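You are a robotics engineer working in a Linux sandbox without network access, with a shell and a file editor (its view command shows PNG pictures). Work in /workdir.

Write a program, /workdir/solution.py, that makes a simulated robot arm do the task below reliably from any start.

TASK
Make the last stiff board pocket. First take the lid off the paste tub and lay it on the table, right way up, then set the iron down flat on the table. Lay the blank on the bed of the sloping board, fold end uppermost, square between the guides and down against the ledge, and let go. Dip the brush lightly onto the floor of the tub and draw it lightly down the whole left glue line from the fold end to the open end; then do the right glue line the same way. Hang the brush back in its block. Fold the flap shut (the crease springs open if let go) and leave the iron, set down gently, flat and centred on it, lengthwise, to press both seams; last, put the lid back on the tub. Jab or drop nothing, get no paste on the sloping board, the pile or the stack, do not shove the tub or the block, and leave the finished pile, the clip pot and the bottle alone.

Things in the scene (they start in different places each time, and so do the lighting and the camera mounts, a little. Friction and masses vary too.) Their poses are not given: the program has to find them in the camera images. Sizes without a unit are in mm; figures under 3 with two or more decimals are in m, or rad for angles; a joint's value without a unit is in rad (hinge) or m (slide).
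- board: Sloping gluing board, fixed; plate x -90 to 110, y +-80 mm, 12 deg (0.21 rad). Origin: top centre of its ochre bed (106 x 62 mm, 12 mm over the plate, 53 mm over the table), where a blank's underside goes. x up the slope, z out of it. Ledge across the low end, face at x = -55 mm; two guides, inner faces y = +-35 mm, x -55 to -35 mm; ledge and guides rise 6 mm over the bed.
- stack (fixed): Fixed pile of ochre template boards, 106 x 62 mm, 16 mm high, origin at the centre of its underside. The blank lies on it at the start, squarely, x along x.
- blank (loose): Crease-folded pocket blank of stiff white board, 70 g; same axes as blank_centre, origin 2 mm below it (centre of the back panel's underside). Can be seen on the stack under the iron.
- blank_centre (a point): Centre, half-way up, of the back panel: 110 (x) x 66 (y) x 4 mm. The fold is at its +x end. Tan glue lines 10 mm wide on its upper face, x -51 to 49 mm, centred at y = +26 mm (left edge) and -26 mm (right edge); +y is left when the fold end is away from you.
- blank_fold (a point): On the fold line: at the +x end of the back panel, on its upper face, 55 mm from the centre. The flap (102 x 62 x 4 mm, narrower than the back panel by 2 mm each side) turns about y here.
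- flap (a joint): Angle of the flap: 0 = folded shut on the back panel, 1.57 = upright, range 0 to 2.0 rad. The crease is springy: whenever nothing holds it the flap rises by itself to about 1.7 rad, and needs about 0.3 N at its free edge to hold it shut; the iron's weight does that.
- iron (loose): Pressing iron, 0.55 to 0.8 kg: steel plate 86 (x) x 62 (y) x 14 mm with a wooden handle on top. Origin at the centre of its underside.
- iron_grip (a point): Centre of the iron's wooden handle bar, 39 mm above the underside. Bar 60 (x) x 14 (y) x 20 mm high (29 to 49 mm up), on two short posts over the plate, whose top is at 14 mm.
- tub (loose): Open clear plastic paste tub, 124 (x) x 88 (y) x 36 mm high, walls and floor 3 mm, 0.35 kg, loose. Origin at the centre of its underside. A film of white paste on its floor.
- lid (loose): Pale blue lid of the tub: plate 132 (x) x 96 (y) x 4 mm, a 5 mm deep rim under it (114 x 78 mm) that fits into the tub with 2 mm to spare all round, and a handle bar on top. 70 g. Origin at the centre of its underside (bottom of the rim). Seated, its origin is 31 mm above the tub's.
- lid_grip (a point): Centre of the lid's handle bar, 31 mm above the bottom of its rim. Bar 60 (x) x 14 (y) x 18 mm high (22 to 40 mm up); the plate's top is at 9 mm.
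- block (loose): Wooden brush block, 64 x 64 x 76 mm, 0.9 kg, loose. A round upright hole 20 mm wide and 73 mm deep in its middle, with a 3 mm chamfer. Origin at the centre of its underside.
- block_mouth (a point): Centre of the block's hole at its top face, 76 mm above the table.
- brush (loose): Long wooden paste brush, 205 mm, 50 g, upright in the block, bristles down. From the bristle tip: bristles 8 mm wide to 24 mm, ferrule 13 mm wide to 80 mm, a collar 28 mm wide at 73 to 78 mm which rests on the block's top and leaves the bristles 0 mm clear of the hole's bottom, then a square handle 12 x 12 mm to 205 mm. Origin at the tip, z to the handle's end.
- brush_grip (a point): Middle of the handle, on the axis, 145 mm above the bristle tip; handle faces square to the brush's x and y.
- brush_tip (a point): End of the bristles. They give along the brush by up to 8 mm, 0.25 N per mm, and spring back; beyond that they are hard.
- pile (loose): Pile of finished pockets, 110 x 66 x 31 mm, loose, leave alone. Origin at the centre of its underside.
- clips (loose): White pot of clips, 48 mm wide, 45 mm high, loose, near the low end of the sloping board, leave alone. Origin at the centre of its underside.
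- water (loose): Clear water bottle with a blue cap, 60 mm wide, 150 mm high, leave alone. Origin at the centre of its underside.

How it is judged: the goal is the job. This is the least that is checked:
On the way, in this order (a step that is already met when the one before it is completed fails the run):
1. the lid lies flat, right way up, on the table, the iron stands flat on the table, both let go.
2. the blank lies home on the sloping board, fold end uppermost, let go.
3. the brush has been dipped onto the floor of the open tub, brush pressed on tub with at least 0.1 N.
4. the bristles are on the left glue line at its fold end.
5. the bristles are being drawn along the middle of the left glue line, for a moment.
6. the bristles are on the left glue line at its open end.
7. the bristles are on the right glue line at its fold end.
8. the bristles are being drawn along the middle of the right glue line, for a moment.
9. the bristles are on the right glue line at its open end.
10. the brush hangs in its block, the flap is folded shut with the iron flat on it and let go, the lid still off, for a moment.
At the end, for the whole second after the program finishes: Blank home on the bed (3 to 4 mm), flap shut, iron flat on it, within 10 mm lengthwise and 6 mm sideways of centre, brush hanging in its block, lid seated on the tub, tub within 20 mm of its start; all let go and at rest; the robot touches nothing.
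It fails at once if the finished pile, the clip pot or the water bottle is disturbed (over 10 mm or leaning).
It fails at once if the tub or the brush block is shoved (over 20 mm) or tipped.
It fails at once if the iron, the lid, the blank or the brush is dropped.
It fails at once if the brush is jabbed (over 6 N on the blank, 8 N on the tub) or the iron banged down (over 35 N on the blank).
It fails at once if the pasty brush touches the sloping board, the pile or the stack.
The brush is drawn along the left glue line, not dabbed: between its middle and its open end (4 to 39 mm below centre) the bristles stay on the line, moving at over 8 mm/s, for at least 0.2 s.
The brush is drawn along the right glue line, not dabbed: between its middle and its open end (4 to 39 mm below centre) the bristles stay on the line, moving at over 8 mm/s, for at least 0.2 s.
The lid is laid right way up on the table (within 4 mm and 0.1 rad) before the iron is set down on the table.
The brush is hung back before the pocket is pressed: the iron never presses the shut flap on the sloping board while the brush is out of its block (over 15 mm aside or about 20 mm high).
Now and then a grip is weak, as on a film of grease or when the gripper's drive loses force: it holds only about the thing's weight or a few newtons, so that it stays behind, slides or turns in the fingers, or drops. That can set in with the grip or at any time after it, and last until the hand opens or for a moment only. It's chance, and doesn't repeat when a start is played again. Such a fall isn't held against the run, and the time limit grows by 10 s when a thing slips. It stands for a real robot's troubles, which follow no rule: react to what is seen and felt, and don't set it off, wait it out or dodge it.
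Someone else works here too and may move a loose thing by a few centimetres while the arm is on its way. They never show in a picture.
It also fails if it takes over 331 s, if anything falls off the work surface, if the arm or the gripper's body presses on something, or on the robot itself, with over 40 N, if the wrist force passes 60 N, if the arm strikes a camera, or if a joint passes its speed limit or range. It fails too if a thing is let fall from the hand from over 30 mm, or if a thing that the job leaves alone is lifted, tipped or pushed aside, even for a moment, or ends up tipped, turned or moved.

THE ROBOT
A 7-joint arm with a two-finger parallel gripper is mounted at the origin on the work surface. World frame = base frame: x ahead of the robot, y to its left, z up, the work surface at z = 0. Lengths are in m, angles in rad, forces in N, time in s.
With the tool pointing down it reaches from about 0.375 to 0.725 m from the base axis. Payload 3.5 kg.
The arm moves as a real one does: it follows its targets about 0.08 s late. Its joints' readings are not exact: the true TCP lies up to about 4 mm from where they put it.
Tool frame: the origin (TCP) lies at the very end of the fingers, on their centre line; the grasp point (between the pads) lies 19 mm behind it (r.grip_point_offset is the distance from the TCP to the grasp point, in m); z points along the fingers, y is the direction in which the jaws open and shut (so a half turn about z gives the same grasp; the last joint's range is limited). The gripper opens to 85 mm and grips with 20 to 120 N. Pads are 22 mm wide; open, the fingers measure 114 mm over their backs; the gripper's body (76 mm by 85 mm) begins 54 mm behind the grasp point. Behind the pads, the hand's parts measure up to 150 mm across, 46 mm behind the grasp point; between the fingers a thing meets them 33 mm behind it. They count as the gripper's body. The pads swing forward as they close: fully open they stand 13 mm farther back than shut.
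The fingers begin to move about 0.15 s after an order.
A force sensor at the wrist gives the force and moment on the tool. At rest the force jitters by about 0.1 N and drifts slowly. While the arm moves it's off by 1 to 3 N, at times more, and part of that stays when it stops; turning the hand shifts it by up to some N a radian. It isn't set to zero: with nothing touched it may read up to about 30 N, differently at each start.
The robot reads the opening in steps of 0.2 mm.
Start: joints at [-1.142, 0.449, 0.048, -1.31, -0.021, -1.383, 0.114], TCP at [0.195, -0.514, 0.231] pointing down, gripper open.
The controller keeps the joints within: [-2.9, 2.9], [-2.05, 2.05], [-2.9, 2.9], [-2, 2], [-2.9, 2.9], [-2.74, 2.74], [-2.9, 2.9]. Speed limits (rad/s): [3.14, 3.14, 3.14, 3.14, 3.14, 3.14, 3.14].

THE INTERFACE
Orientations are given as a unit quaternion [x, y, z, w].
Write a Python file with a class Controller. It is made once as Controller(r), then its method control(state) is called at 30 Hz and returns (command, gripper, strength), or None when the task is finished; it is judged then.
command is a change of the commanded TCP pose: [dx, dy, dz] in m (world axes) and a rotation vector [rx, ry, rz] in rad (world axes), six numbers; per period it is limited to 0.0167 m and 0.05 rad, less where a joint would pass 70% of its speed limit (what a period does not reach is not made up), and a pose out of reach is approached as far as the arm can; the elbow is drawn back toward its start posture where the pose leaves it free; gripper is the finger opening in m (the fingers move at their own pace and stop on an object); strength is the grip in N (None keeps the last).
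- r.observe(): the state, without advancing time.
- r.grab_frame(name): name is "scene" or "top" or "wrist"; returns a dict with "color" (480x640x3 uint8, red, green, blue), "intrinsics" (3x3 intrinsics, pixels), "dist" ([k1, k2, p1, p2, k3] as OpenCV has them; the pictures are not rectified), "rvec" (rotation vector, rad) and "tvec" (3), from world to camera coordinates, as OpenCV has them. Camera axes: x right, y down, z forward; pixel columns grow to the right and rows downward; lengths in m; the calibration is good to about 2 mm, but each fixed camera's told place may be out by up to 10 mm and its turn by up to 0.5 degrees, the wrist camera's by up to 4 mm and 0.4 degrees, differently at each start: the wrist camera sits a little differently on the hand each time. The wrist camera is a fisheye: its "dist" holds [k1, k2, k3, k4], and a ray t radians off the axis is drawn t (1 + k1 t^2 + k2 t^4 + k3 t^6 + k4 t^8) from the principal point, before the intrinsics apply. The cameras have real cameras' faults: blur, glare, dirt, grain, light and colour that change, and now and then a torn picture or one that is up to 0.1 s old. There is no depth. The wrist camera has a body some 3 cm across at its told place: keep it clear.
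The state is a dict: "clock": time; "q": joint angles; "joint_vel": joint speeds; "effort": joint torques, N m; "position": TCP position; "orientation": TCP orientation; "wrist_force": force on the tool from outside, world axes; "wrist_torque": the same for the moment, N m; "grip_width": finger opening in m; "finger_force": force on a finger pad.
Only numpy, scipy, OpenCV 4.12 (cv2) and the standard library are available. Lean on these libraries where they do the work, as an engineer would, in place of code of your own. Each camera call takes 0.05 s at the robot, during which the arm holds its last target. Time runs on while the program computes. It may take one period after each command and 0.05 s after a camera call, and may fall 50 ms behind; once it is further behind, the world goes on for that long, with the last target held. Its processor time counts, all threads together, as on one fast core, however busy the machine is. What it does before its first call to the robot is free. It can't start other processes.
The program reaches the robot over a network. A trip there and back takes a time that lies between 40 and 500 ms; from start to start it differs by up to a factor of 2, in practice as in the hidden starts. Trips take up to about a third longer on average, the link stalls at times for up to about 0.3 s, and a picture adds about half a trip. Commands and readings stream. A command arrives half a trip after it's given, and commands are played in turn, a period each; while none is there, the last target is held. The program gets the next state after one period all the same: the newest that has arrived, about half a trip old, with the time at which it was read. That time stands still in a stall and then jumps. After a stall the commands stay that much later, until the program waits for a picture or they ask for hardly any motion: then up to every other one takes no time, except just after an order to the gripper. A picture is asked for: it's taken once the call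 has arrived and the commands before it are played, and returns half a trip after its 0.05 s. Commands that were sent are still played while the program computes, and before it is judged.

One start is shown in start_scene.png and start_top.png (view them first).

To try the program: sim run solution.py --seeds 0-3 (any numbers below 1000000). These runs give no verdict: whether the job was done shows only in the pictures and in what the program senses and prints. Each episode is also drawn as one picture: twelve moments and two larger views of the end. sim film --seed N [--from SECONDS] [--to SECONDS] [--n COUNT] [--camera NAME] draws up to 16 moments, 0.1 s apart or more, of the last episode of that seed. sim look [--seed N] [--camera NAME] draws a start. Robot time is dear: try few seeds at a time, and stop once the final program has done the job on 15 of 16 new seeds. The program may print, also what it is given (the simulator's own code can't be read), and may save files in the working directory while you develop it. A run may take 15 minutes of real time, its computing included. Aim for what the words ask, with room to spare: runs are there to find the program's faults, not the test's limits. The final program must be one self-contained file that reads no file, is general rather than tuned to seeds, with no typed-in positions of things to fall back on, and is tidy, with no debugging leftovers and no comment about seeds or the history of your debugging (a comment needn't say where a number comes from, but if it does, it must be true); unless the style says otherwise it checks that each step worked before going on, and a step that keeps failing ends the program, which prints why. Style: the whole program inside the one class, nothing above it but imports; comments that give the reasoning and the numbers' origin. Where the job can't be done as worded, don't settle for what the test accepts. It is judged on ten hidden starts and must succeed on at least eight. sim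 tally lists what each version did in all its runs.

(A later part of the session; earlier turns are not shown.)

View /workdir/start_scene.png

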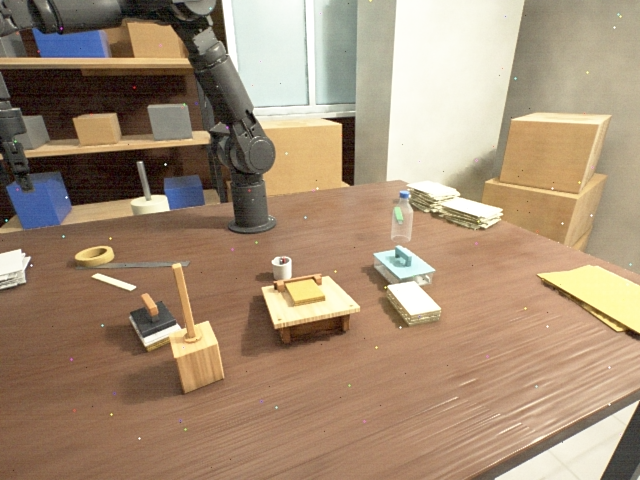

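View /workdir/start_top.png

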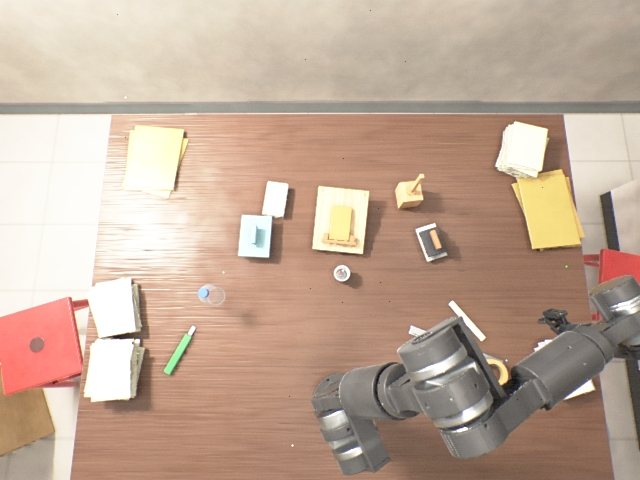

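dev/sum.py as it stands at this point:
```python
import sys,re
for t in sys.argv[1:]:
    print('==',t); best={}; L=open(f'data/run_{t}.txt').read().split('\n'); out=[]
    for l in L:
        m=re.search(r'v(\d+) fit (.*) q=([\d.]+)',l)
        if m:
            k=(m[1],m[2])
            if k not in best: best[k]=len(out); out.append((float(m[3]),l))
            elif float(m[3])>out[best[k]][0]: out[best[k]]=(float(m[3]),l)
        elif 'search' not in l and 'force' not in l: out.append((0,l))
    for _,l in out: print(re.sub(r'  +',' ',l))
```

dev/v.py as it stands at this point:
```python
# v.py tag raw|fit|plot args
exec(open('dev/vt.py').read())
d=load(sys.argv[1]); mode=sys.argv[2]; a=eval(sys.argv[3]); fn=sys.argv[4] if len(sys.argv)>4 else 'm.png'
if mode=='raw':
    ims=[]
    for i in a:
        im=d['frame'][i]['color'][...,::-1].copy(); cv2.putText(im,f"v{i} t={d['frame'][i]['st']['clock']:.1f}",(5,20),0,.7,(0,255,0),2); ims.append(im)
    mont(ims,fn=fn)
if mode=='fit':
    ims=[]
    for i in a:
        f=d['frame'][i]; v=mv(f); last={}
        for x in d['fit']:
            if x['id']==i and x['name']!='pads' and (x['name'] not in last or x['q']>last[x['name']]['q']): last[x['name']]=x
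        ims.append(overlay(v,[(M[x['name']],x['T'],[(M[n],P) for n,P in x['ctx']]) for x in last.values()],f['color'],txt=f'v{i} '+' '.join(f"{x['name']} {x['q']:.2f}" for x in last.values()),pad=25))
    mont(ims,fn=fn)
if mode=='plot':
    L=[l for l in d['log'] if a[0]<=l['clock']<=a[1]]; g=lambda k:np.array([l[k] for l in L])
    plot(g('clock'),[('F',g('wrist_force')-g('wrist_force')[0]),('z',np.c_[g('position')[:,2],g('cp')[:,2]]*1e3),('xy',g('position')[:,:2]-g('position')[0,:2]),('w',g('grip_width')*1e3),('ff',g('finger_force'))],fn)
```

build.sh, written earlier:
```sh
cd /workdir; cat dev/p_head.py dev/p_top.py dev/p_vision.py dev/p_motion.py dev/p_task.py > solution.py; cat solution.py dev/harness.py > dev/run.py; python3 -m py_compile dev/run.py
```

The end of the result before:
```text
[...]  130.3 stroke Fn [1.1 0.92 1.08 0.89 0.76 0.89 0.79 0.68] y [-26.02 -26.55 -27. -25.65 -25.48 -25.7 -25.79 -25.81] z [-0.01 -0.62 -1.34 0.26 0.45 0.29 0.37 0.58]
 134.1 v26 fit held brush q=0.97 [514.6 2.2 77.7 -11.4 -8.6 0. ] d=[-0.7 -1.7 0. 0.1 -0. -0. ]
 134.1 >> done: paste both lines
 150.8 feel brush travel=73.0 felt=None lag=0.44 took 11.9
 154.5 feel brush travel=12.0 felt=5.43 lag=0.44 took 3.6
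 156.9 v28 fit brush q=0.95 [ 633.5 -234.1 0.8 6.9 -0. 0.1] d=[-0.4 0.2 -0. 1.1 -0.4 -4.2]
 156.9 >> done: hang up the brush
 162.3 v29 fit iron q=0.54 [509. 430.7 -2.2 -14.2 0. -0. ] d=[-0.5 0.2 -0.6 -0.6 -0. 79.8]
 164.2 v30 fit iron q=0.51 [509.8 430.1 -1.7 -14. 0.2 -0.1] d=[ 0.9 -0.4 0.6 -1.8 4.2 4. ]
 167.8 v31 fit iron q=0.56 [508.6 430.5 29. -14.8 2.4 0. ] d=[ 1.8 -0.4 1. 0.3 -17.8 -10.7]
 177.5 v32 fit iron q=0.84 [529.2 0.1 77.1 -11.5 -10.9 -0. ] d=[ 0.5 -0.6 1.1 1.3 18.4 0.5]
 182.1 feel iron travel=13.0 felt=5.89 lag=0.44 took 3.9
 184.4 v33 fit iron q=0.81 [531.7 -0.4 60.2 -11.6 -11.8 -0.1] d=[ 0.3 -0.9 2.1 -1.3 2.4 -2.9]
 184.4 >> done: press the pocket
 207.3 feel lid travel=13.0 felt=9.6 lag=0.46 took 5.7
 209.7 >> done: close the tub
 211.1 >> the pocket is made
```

```bash
cd /workdir && cat > dev/inject.py <<'E'

Rec = Controller
class Controller(Rec):
    plan=None; done=None; checks=0; fake=False
    def control(s,st):
        if s.plan is None:
            s.plan=PLANS.get(abs(round(st['wrist_force'][0]*1000)),''); s.done=set(); print('PLAN',s.plan)
        return Rec.control(s,st)
    def once(s,k):
        if k in s.plan.split() and k not in s.done: s.done.add(k); s.say('INJECT '+k); return True
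    def jog(s,names,x,y,a):
        A=s.where[names[0]]; D=A@s.pose(x,y,0,a)@np.linalg.inv(A)
        for n in names: s.where[n]=D@s.where[n]
    def find(s,name):
        if name=='lid' and s.once('mlid'): s.jog(['lid','tub'],.02,-.03,.15)
        if name=='brush' and s.once('mblock'): s.jog(['block','brush'],-.03,.025,-.2)
        if name=='iron' and not s.flap_shut() and s.once('miron'): s.jog(['iron'],.035,.01,.2)
        if name=='lid' and s.blank_at_risk and s.once('mlid2'): s.jog(['lid'],-.03,.02,.2)
        if name=='blank' and s.once('mblank'): s.jog(['blank'],-.02,.02,.1)
        yield from Rec.find(s,name)
    def dip(s):
        if s.once('mtub'): s.jog(['tub'],.025,.025,.1)
        yield from Rec.dip(s)
    def hang_brush(s):
        if s.once('mblock2'): s.jog(['block'],-.02,-.03,.2)
        yield from Rec.hang_brush(s)
    def see_tub(s,view,doubt):
        r=Rec.see_tub(s,view,doubt)
        if doubt==0.005 and s.once('rim'): s.jog(['tub'],.0005,.004,0)
        return r
    def lift_clear(s):
        yield from Rec.lift_clear(s)
        if s.held=='brush' and s.once('swing'):
            s.in_hand=s.pose(z=-s.GRASP_POINT,pitch=0.12)@s.pose(z=s.GRASP_POINT-0.008)@s.in_hand
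    def check_hold(s):
        k='w%s%d'%(s.held,sum(1 for d in s.done if d.startswith('n'+s.held))+1); s.done.add('n'+k[1:])
        s.fake=bool(s.once(k))
        try: return (yield from Rec.check_hold(s))
        finally: s.fake=False
    def grip_is_weak(s): return s.fake or Rec.grip_is_weak(s)
E
cat > dev/mk.sh <<'E'
sh dev/build.sh; (cat dev/run.py; echo "PLANS=$1"; cat dev/inject.py) > dev/runi.py
E
sh dev/mk.sh "{8544:'mlid mblock miron mlid2 mblank mtub mblock2 rim',4317:'swing',9668:'wblank2 wiron2',5062:'wiron3 wlid2'}"; sim run dev/runi.py --seeds 3,5,6,7
```

```text
seed 3: ran (272.69 s, 3.99 s of it while the program computed)
  peaks (forces smoothed over 0.04 s; joint_speed as a share of its limit): {'wrist_N': 11.82, 'joint_speed': 0.28}
  printed:
    PLAN mlid mblock miron mlid2 mblank mtub mblock2 rim
    TAG 8544
      12.6 s  done: find the things
      12.6 s  INJECT mlid
      36.3 s  done: lay the lid on the table
      61.6 s  done: set the iron on the table
      61.6 s  INJECT mblank
      96.3 s  done: lay the blank on the bed
      96.3 s  INJECT mblock
     111.6 s  INJECT mtub
     159.0 s  done: paste both lines
     159.0 s  INJECT mblock2
     188.4 s  done: hang up the brush
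     188.4 s  INJECT miron
     221.6 s  done: press the pocket
     226.2 s  INJECT mlid2
     239.8 s  INJECT rim
     269.6 s  done: close the tub
     271.1 s  the pocket is made
seed 5: ran (288.93 s, 3.78 s of it while the program computed)
  peaks (forces smoothed over 0.04 s; joint_speed as a share of its limit): {'wrist_N': 11.63, 'joint_speed': 0.26}
  printed:
    PLAN swing
    TAG 4317
      12.7 s  done: find the things
      34.6 s  done: lay the lid on the table
      58.3 s  done: set the iron on the table
      89.6 s  done: lay the blank on the bed
      99.6 s  INJECT swing
     107.0 s  try 1 to paste both lines failed: the brush has moved in the fingers
     204.9 s  done: paste both lines
     231.4 s  done: hang up the brush
     258.0 s  done: press the pocket
     285.8 s  done: close the tub
     287.4 s  the pocket is made
seed 6: ran (319.34 s, 5.4 s of it while the program computed)
  peaks (forces smoothed over 0.04 s; joint_speed as a share of its limit): {'wrist_N': 13.09, 'joint_speed': 0.29}
  printed:
    PLAN wblank2 wiron2
    TAG 9668
      12.1 s  done: find the things
      32.9 s  done: lay the lid on the table
      57.8 s  done: set the iron on the table
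      74.9 s  INJECT wblank2
      75.7 s  try 1 to lay the blank on the bed failed: the grip on the blank is weak
     100.2 s  try 2 to lay the blank on the bed failed: the grip on the blank is weak
     109.2 s  try 3 to lay the blank on the bed failed: the grip on the blank is weak
     138.7 s  done: lay the blank on the bed
     191.5 s  done: paste both lines
     215.7 s  done: hang up the brush
     232.9 s  INJECT wiron2
     233.6 s  try 1 to press the pocket failed: the grip on the iron is weak
     289.7 s  done: press the pocket
     316.3 s  done: close the tub
     317.8 s  the pocket is made
seed 7: ran (327.98 s, 4.29 s of it while the program computed)
  peaks (forces smoothed over 0.04 s; joint_speed as a share of its limit): {'wrist_N': 13.32, 'joint_speed': 0.32}
  printed:
    PLAN wiron3 wlid2
    TAG 5062
      12.7 s  done: find the things
      34.1 s  done: lay the lid on the table
      57.8 s  done: set the iron on the table
      90.5 s  done: lay the blank on the bed
     104.6 s  try 1 to paste both lines failed: the grip on the brush is weak
     163.4 s  done: paste both lines
     190.3 s  done: hang up the brush
     209.1 s  INJECT wiron3
     210.0 s  try 1 to press the pocket failed: the grip on the iron is weak
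     264.9 s  done: press the pocket
     280.2 s  INJECT wlid2
     280.9 s  try 1 to close the tub failed: the grip on the lid is weak
     324.9 s  done: close the tub
     326.4 s  the pocket is made
seed 3 drawn, picture: /workdir/pics/film_24_3.png
seed 5 drawn, picture: /workdir/pics/film_24_5.png
seed 6 drawn, picture: /workdir/pics/film_24_6.png
seed 7 drawn, picture: /workdir/pics/film_24_7.png
4 run
```

```bash
cd /workdir && python3 dev/sum.py 9668 | awk '$1>70 && $1<140' | cut -c1-170; python3 dev/v.py 9668 plot "(72,130)" p.png; python3 dev/sum.py 5062 | awk '$1>90 && $1<125' | cut -c1-170;  python3 dev/v.py 5062 plot "(95,120)" m2.png
```

View /workdir/p.png

View /workdir/m2.png

```text
 71.5 v17 fit blank q=0.61 [507.4 280.5 82.3 -7.4 0.2 0.1] d=[-0. -0.3 -0.2 0.8 1.7 1.1]
 74.9 >> INJECT wblank2
 75.7 v18 fit blank q=0.76 [540. -8.7 81.8 -3.4 -11.9 0. ] d=[ 0. -0.3 0.7 0.7 1.4 1.1]
 75.7 >> try 1 to lay the blank on the bed failed: the grip on the blank is weak
 82.7 v19 fit blank q=0.68 [ 295. -499.5 26.7 -3.3 0.2 0.1] d=[-0. 0.3 -0.6 1.1 2.7 1.2]
 87.0 feel blank travel=18.0 felt=5.21 lag=0.49 took 3.8
 91.6 v21 fit blank q=0.70 [ 295.8 -498.7 -2.5 -3.8 0. 0. ] d=[ 3.8 -1.4 -0.4 0.1 0.1 -8.9]
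 94.2 v22 fit blank q=0.70 [ 296. -499.2 -2.1 -3.9 0.1 0. ] d=[ 0.2 -0.5 0.3 0.3 0.8 -1.4]
 98.4 feel None travel=6.0 felt=5.02 lag=0.49 took 3.1
 99.4 v23 fit blank q=0.69 [ 295.9 -499.5 -2.2 -4. 0. 0. ] d=[ 0. -0.3 -0.1 0.7 0.2 -1.8]
 100.2 >> try 2 to lay the blank on the bed failed: the grip on the blank is weak
 103.3 v24 fit blank q=0.70 [ 296.4 -498.9 -2. -3.9 0. 0. ] d=[0.4 0.3 0.1 0.2 0.8 0.7]
 107.4 feel None travel=6.0 felt=5.13 lag=0.49 took 3.0
 108.4 v25 fit blank q=0.69 [ 296.4 -499.2 -2.1 -4. 0. 0. ] d=[ 0. -0.3 -0.1 0.6 0.1 -1.2]
 109.2 >> try 3 to lay the blank on the bed failed: the grip on the blank is weak
 112.3 v26 fit blank q=0.70 [ 296.7 -498.6 -1.9 -4. 0.1 0. ] d=[ 0.3 0.3 0.1 0.2 1. -1.4]
 116.4 feel None travel=6.0 felt=5.32 lag=0.48 took 3.0
 117.4 v27 fit blank q=0.68 [ 296.7 -498.8 -2.2 -4. -0. 0. ] d=[ 0. -0.3 -0.3 0.5 -0.1 -0.8]
 121.2 v28 fit blank q=0.61 [ 296.7 -498.7 82.3 -4.1 -0. 0.1] d=[ 0. -0.2 0.2 0.8 0.2 -1.7]
 126.4 v29 fit blank q=0.67 [539.6 -8.6 81.6 -3.3 -11.9 0. ] d=[ 0. -0. 0.6 1. 1. 1.6]
 126.4 v29 fit board q=0.84 [543.8 -8.8 50.1 -3.4 -12. -0. ] d=[-0. -0.3 -0.9 -0.1 0. -0.1]
 132.8 feel blank travel=14.0 felt=8.48 lag=0.48 took 6.0
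 136.5 feel blank travel=6.0 felt=2.59 lag=0.48 took 3.6
 138.7 v30 fit board q=0.79 [543.7 -8.6 51. -3.4 -11.9 -0. ] d=[ 0.1 -0.2 0. -0.8 0.7 -0.5]
 138.7 v30 fit blank q=0.69 [544. -8.5 51. -3.6 -11.9 0. ] d=[ 0.3 0.1 -0. 0.6 0.6 -2.1]
 138.7 >> done: lay the blank on the bed
 90.5 v19 fit board q=0.77 [546.1 24.3 50.4 -6.8 -11.9 -0. ] d=[-0.5 -0.2 0.4 -0.5 1. -0.5]
 90.5 v19 fit blank q=1.00 [547.3 24.2 50.8 -6.6 -11.9 -0. ] d=[1.3 0. 0.1 0.2 1. 2.2]
 90.5 >> done: lay the blank on the bed
 94.3 v20 fit block q=0.91 [ 637.4 -219.1 -2.9 22.4 0.2 -0. ] d=[ 0.3 0.3 -0. -0.3 3.4 -2.3]
 94.3 v20 fit brush q=0.94 [ 638.2 -218.4 0.1 22.2 0. 0. ] d=[ 0.9 0.4 -0. 0.4 0.7 -3.8]
 96.5 v21 fit block q=1.00 [ 637.7 -219. -2.7 22.2 0.2 0. ] d=[ 0.3 0. 0.2 0.9 3. -3.7]
 104.6 feel brush travel=12.0 felt=None lag=0.58 took 5.7
 104.6 >> try 1 to paste both lines failed: the grip on the brush is weak
 108.5 v22 fit block q=0.93 [ 637.4 -219. -2.8 22.4 0.1 0. ] d=[ 0. 0.1 0.1 0.5 2.4 -0.5]
 108.5 v22 fit brush q=0.77 [ 638.2 -218. 0.1 22.2 0. 0. ] d=[ 1.1 0.5 -0. 0.1 0.8 -3.7]
 110.6 v23 fit block q=0.97 [ 637.7 -218.9 -2.6 22.2 0.2 0.1] d=[ 0.3 -0.1 0.2 1.1 2.7 -3.6]
 120.5 v24 fit tub q=0.99 [473.1 292.7 -3.5 -9.3 0. -0. ] d=[ 0.8 -0. -0.1 -0.2 0.3 -0.8]
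 122.3 v25 fit held brush q=0.97 [462.9 292.7 49.5 -6.8 0.1 -0.1] d=[-0.1 -0.9 -0. 0.1 0. -0. ]
```

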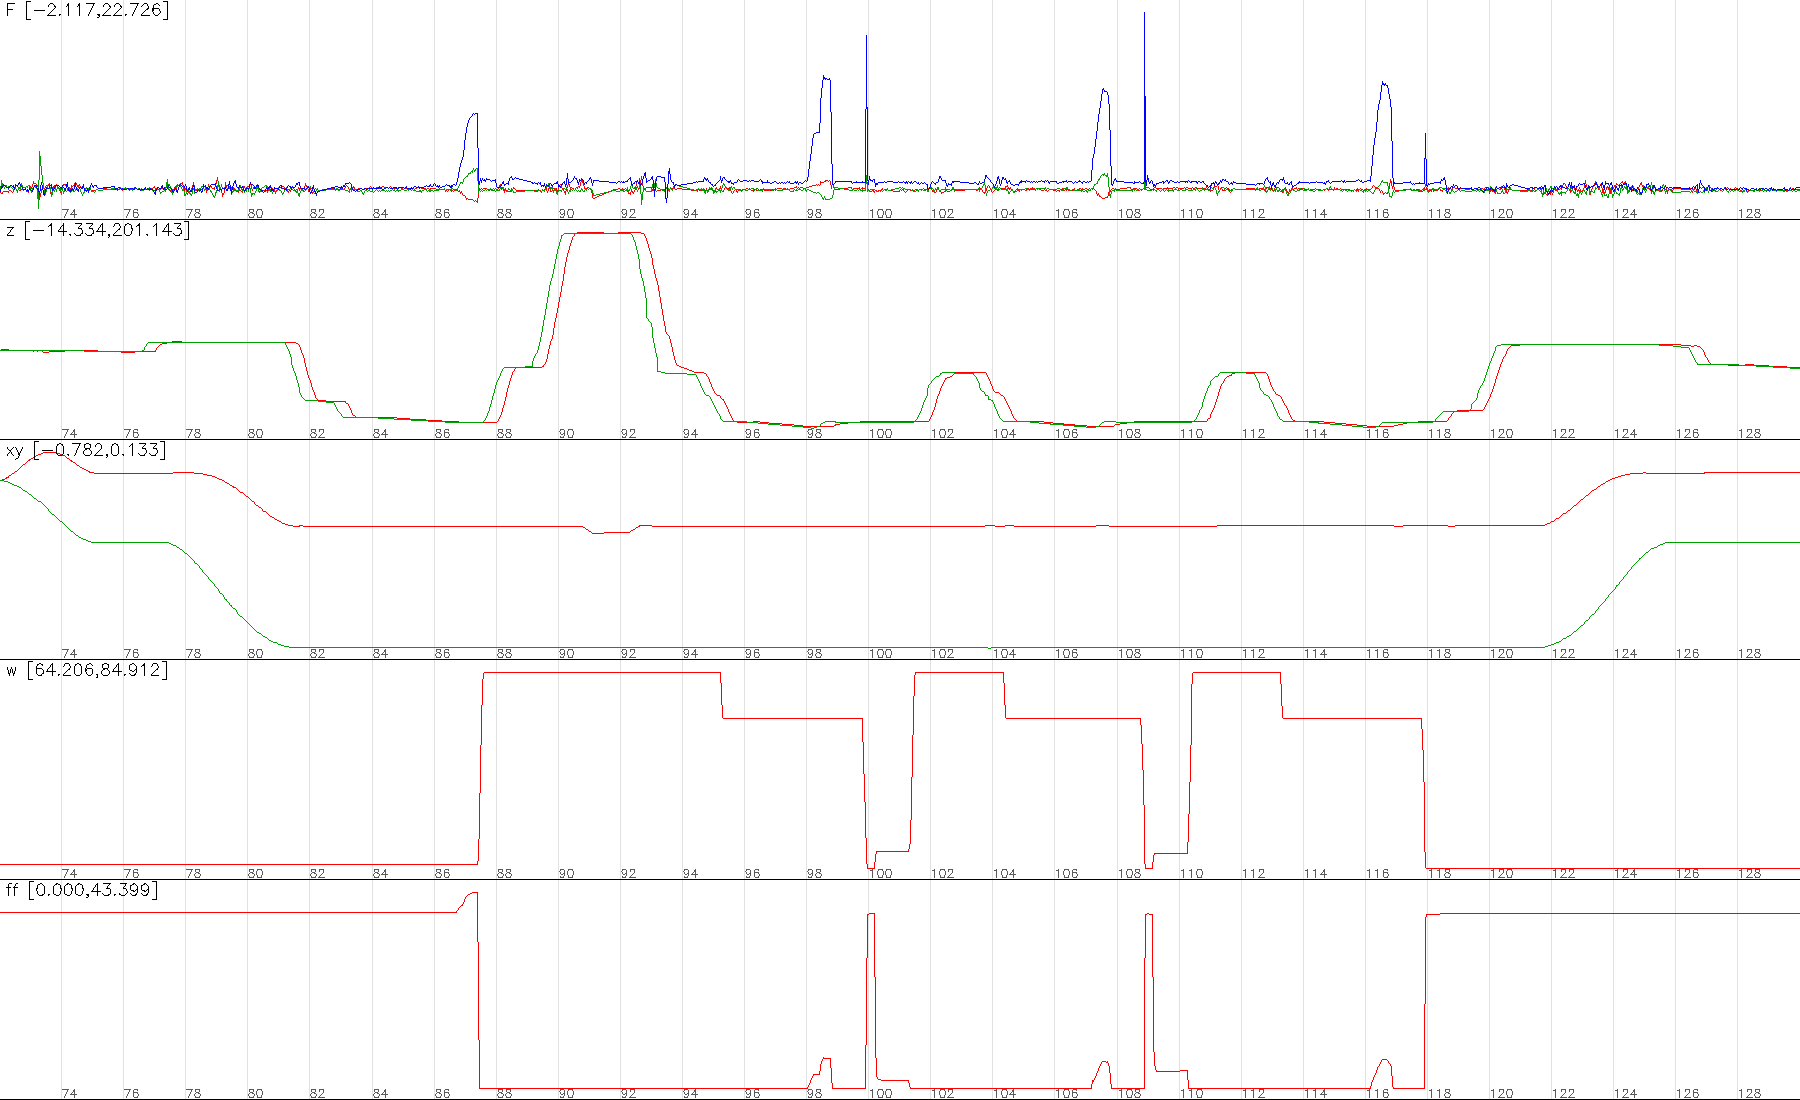

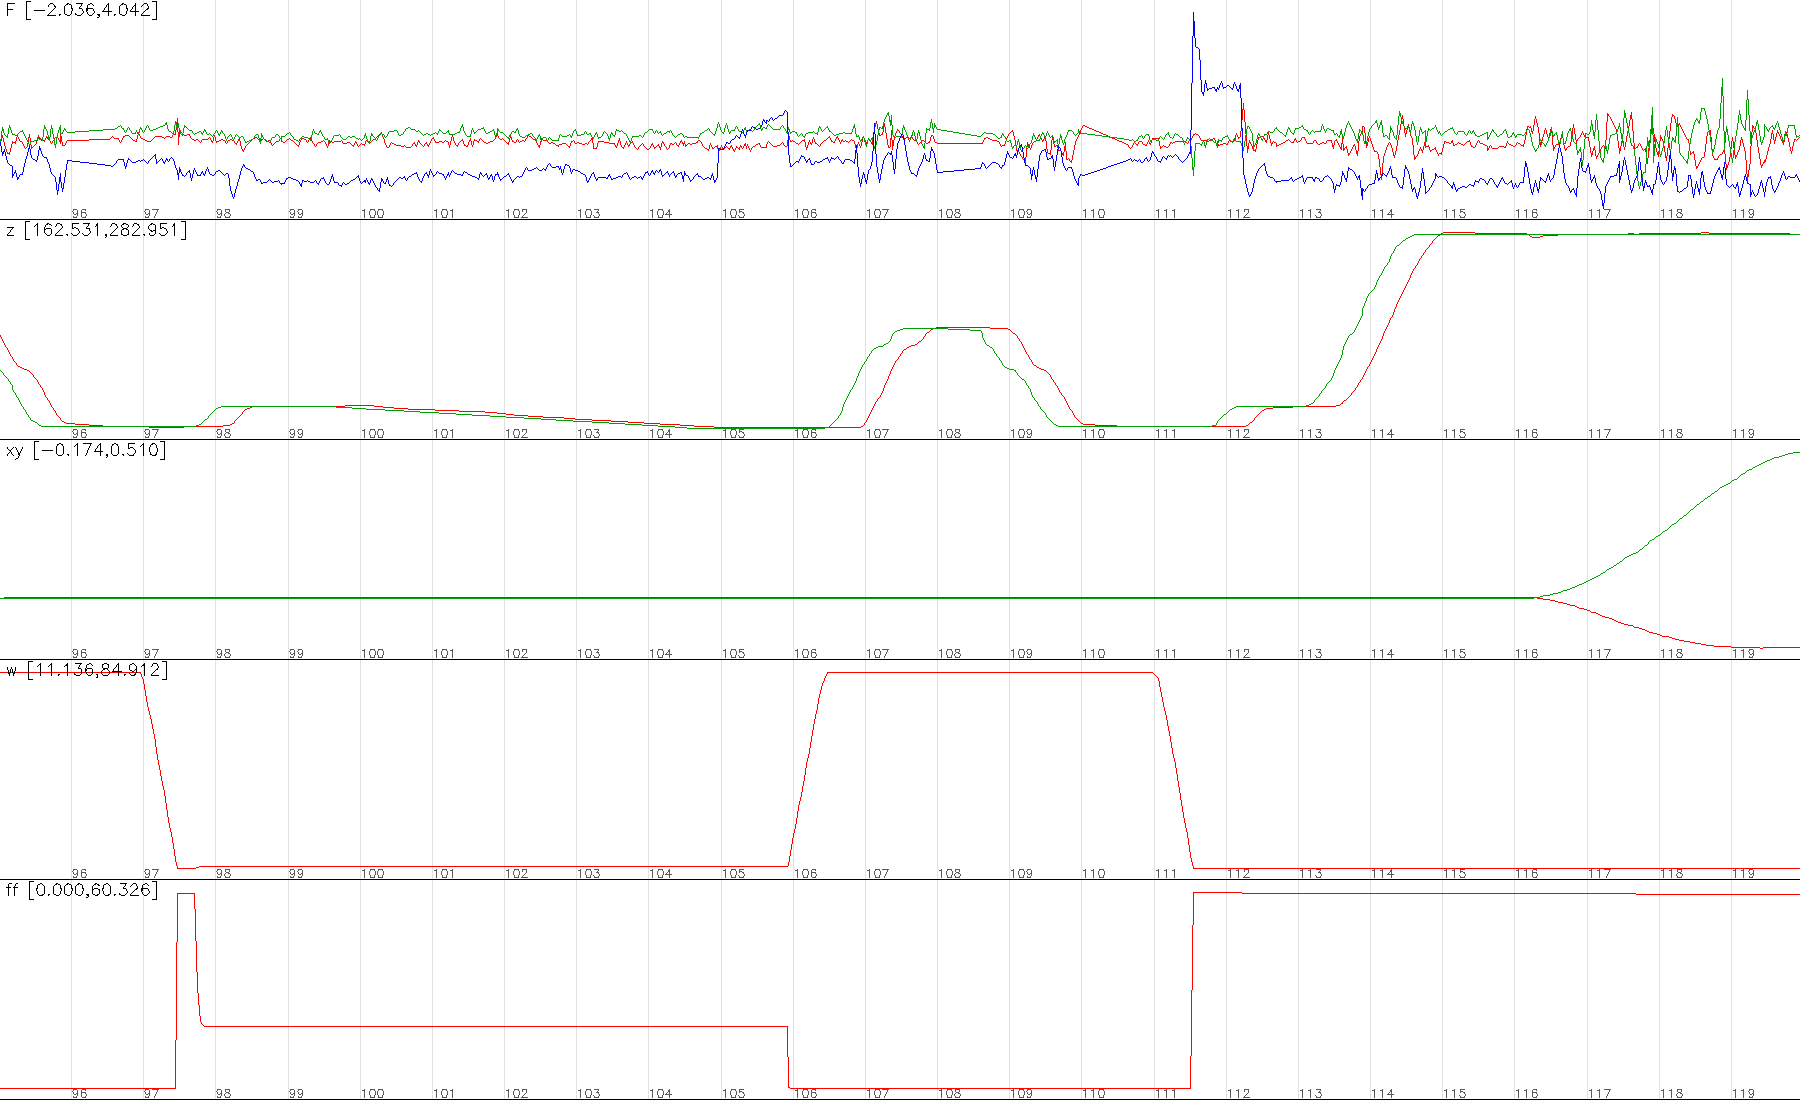

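```bash
cd /workdir && python3 dev/sum.py 4317 | awk '$1>98 && $1<165' | cut -c1-170; python3 dev/sum.py 5062 | awk '$1>205' | cut -c1-150; python3 dev/sum.py 8544 | grep -E "feel lid|tub"| cut -c1-150;  sim film --seed 7 --from 208 --to 223 --n 12
```

```text
 99.6 >> INJECT swing
 105.2 v22 fit tub q=0.98 [ 461.2 -248.3 -3.4 -11.5 0. -0. ] d=[-0.9 -0. 0. -0.1 0.5 -0.6]
 107.0 v23 fit held brush q=0.94 [ 435. -246. 51.3 -5.9 5.2 0. ] d=[-0.5 -0.8 -0. 0.1 -0. -0. ]
 107.0 >> try 1 to paste both lines failed: the brush has moved in the fingers
 109.8 v24 fit tub q=0.60 [ 459.4 -255.5 -3.8 -11.5 0. 0. ] d=[-0.6 -1.1 0.3 0. 0.1 2.6]
 111.4 v25 fit held brush q=0.97 [ 451.7 -246.5 50.9 -5.8 -0. 0. ] d=[ 0. -0.4 -0. 0. 0. -0. ]
 120.8 feel brush travel=73.0 felt=43.52 lag=0.54 took 9.3
 122.7 v26 fit held brush q=1.00 [ 450. -246.4 51.2 -5.8 -0. -0. ] d=[-1.5 0.4 0. -0. -0.1 -0. ]
 128.5 v27 fit block q=0.97 [638.3 226.9 -1.8 -5.7 0.2 0. ] d=[-0.1 0.1 0.1 0.4 2.8 0.6]
 143.8 feel brush travel=73.0 felt=None lag=0.54 took 14.9
 148.4 feel brush travel=12.0 felt=6.04 lag=0.54 took 4.6
 151.0 v28 fit block q=0.99 [638.3 226.8 -1.6 -5.8 0.1 0. ] d=[ 0. -0.1 0.1 0.3 2.3 -81.8]
 151.0 v28 fit brush q=0.68 [638.6 228. 1.3 -6. 0. -0. ] d=[ 0.1 1.2 -0. -0.5 0. -4.2]
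 152.1 v29 fit block q=0.84 [638.4 226.7 -1.5 -5.6 0.2 0. ] d=[ 0. -0.1 0.2 0.1 2.6 3.1]
 152.1 v29 fit brush q=0.72 [639. 228.5 1.5 -5.7 0. -0.1] d=[ 0.4 1.9 -0. -1.1 0.3 -2. ]
 154.2 v30 fit block q=0.98 [638.5 226.6 -1.4 -5.7 0.1 0.1] d=[ 0.1 -0.1 0.1 0.9 2.6 -2.3]
 163.7 v31 fit tub q=0.89 [ 458.1 -250.7 -8.3 -11.6 0. -0. ] d=[ 0. 0. -2.6 -0.1 0.1 2.6]
== 5062
 205.8 v34 fit iron q=0.89 [649.5 12.3 197.7 -6.3 -12.9 -0.3] d=[ 0.7 -2.4 0.6 -3. -16.2 2.5]
 209.1 >> INJECT wiron3
 210.0 v35 fit iron q=0.81 [544. 22.1 77.1 -6.9 -11.4 -0.1] d=[-1. -0.3 1.7 -0.9 8.2 -1.1]
 210.0 >> try 1 to press the pocket failed: the grip on the iron is weak
 216.2 v36 fit iron q=0.86 [ 359.5 -295.2 28.3 -6.9 0.1 -0.2] d=[-1. -0.1 0.7 -3. 2.4 -2.3]
 221.5 feel iron travel=13.0 felt=6.21 lag=0.55 took 4.8
 226.4 v38 fit iron q=0.95 [ 359.4 -294.3 -3. -6.4 -0. -0.1] d=[-0.8 0.7 -0.1 -2. -0.3 96.4]
 228.9 v39 fit iron q=0.70 [ 358.5 -294.1 -4.1 -7.1 -0.1 -0.1] d=[ -0.9 0.1 -1.1 -0. -1.2 -12.5]
 234.2 v40 fit board q=0.82 [546.5 24.3 51. -6.7 -12. -0.1] d=[ 0.2 -0.1 0.5 -0.5 -0.5 0.1]
 234.2 v40 fit blank q=1.00 [547.2 24.2 50.8 -6.6 -11.9 -0.1] d=[ 0.6 0. -0.4 0.2 0.4 2. ]
 239.2 v41 fit iron q=0.69 [ 358.5 -293.9 -4.4 -7.1 -0. -0. ] d=[-0.1 0.1 -0.3 -0.2 -0.6 -0.3]
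 241.2 v42 fit iron q=0.55 [ 358.5 -293.7 -4.9 -6.9 -0. 0. ] d=[ 0. 0.2 -0.5 0.8 -0.2 4.6]
 244.9 v43 fit iron q=0.82 [ 359. -294.2 28.6 -7.1 0.2 -0.2] d=[ 0.6 -0.1 2.7 -3.3 2.9 1.8]
 250.2 v44 fit iron q=0.88 [649.9 12.2 200.9 -6.2 -12.9 -0.3] d=[ 2.3 -1.7 3. -2.5 -17.1 4. ]
 254.5 v45 fit iron q=0.83 [544.6 23.6 80. -6.4 -11.4 -0.2] d=[ 0.8 -0.3 3.9 -1. 8.3 3.4]
 254.5 v45 fit board q=0.94 [547.5 24.1 49.6 -6.7 -11.9 -0.1] d=[ 0.7 -0. -1.6 -0.2 1.6 -0.4]
 262.3 feel iron travel=13.0 felt=8.13 lag=0.59 took 7.2
 264.9 v46 fit iron q=0.64 [550.1 23.7 60.1 -6.1 -11.9 -0.4] d=[ 2.1 -0.2 1.7 -2.7 -0. 8.6]
 264.9 v46 fit board q=0.80 [547.1 24.2 51.1 -6.8 -11.8 -0.1] d=[-0.2 0. 1.6 -0.5 0.6 -0.7]
 264.9 v46 fit shut blank q=0.98 [547.3 25. 50.9 -6.2 -11.8 -0.2] d=[ 0.1 0.7 -0.3 -0.3 0.3 9.4]
 264.9 >> done: press the pocket
 269.5 v47 fit tub q=0.99 [473.1 292.4 -3. -9.4 0.1 -0. ] d=[-0. -0. -0. -0.5 2.1 -0.1]
 274.1 v48 fit lid q=1.00 [454.6 475.1 -3.6 -9.1 0.2 -0. ] d=[ 0. 0. 0. -0.7 3.4 0.4]
 276.0 v49 fit lid q=1.00 [455. 475.1 -4.1 -9.1 0.1 -0. ] d=[ 0.3 0. -0.5 -0.1 2.2 -0.6]
 280.2 >> INJECT wlid2
 280.9 v50 fit lid q=1.00 [494. 414.8 57.4 -9.1 0.4 -0. ] d=[ 0. -0.8 0.3 0. 6. 3.6]
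 280.9 >> try 1 to close the tub failed: the grip on the lid is weak
 284.4 v51 fit lid q=1.00 [465.7 479.8 26.9 -9.1 0.2 0. ] d=[ 0.3 0. -0.1 0.1 3.9 0.4]
 290.4 feel lid travel=13.0 felt=7.72 lag=0.53 took 5.6
 295.3 v53 fit lid q=1.00 [463.6 480.5 -3.4 -9.1 0. -0. ] d=[-1.6 0.2 -0.5 -0.1 0.1 -1.1]
 298.0 v54 fit lid q=1.00 [464.6 480.6 -3.5 -9.1 0.2 -0. ] d=[ 0.9 0.3 -0.2 -0.7 3.2 0.4]
 302.7 v55 fit tub q=0.96 [473.1 292.5 -3.2 -9.4 0.1 -0. ] d=[-0.7 -0.2 -0.2 -0.4 2.1 -1.1]
 307.3 v56 fit lid q=1.00 [464.6 480.6 -3.6 -9.1 0.2 -0. ] d=[-0. 0. -0. -0.7 3.2 0.1]
 309.2 v57 fit lid q=1.00 [464.9 480.6 -4.1 -9.2 0.1 -0. ] d=[ 0.3 0. -0.6 -0.1 2.1 -0.7]
 314.2 v58 fit lid q=1.00 [494.1 415. 57.4 -9.1 0.4 -0. ] d=[ 0.1 -0.7 0.3 0. 6. 3.4]
 314.2 v58 fit tub q=0.97 [472.9 292.2 -3.6 -9.1 0.2 0. ] d=[-0.8 -0.1 -0.1 0.3 3.6 0.6]
 322.4 feel lid travel=13.0 felt=9.46 lag=0.56 took 6.8
 324.9 v59 fit lid q=1.00 [473.3 293.2 27.4 -9.3 0.5 -0.2] d=[-0.6 0.5 -0.8 -3.7 9.4 -0. ]
 324.9 >> done: close the tub
 326.4 >> the pocket is made
 33.8 feel lid travel=13.0 felt=7.71 lag=0.60 took 6.2
 111.6 >> INJECT mtub
 113.8 v25 fit tub q=0.80 [462.3 272.5 -2.1 0. 0.1 -0. ] d=[-1.5 0. -0. -0.1 1.1 -3.5]
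 226.2 v40 fit tub q=0.98 [463.3 270.8 -1.2 0. 0.3 -0. ] d=[ 1. -1.7 0.2 -0.3 4.8 -0.3]
 239.8 v44 fit tub q=0.98 [462. 271. -1.9 0.1 0.2 0. ] d=[-1.4 0.2 -0.5 0.4 3.9 0.9]
 245.8 feel lid travel=13.0 felt=4.55 lag=0.58 took 4.4
 250.4 feel lid travel=13.0 felt=4.56 lag=0.58 took 4.3
 255.0 feel lid travel=13.0 felt=4.49 lag=0.58 took 4.2
 259.7 feel lid travel=13.0 felt=4.73 lag=0.58 took 4.3
 267.1 feel lid travel=13.0 felt=9.55 lag=0.58 took 7.1
 269.6 >> done: close the tub
picture: /workdir/pics/part_0_7.png
```

View /workdir/pics/part_0_7.png

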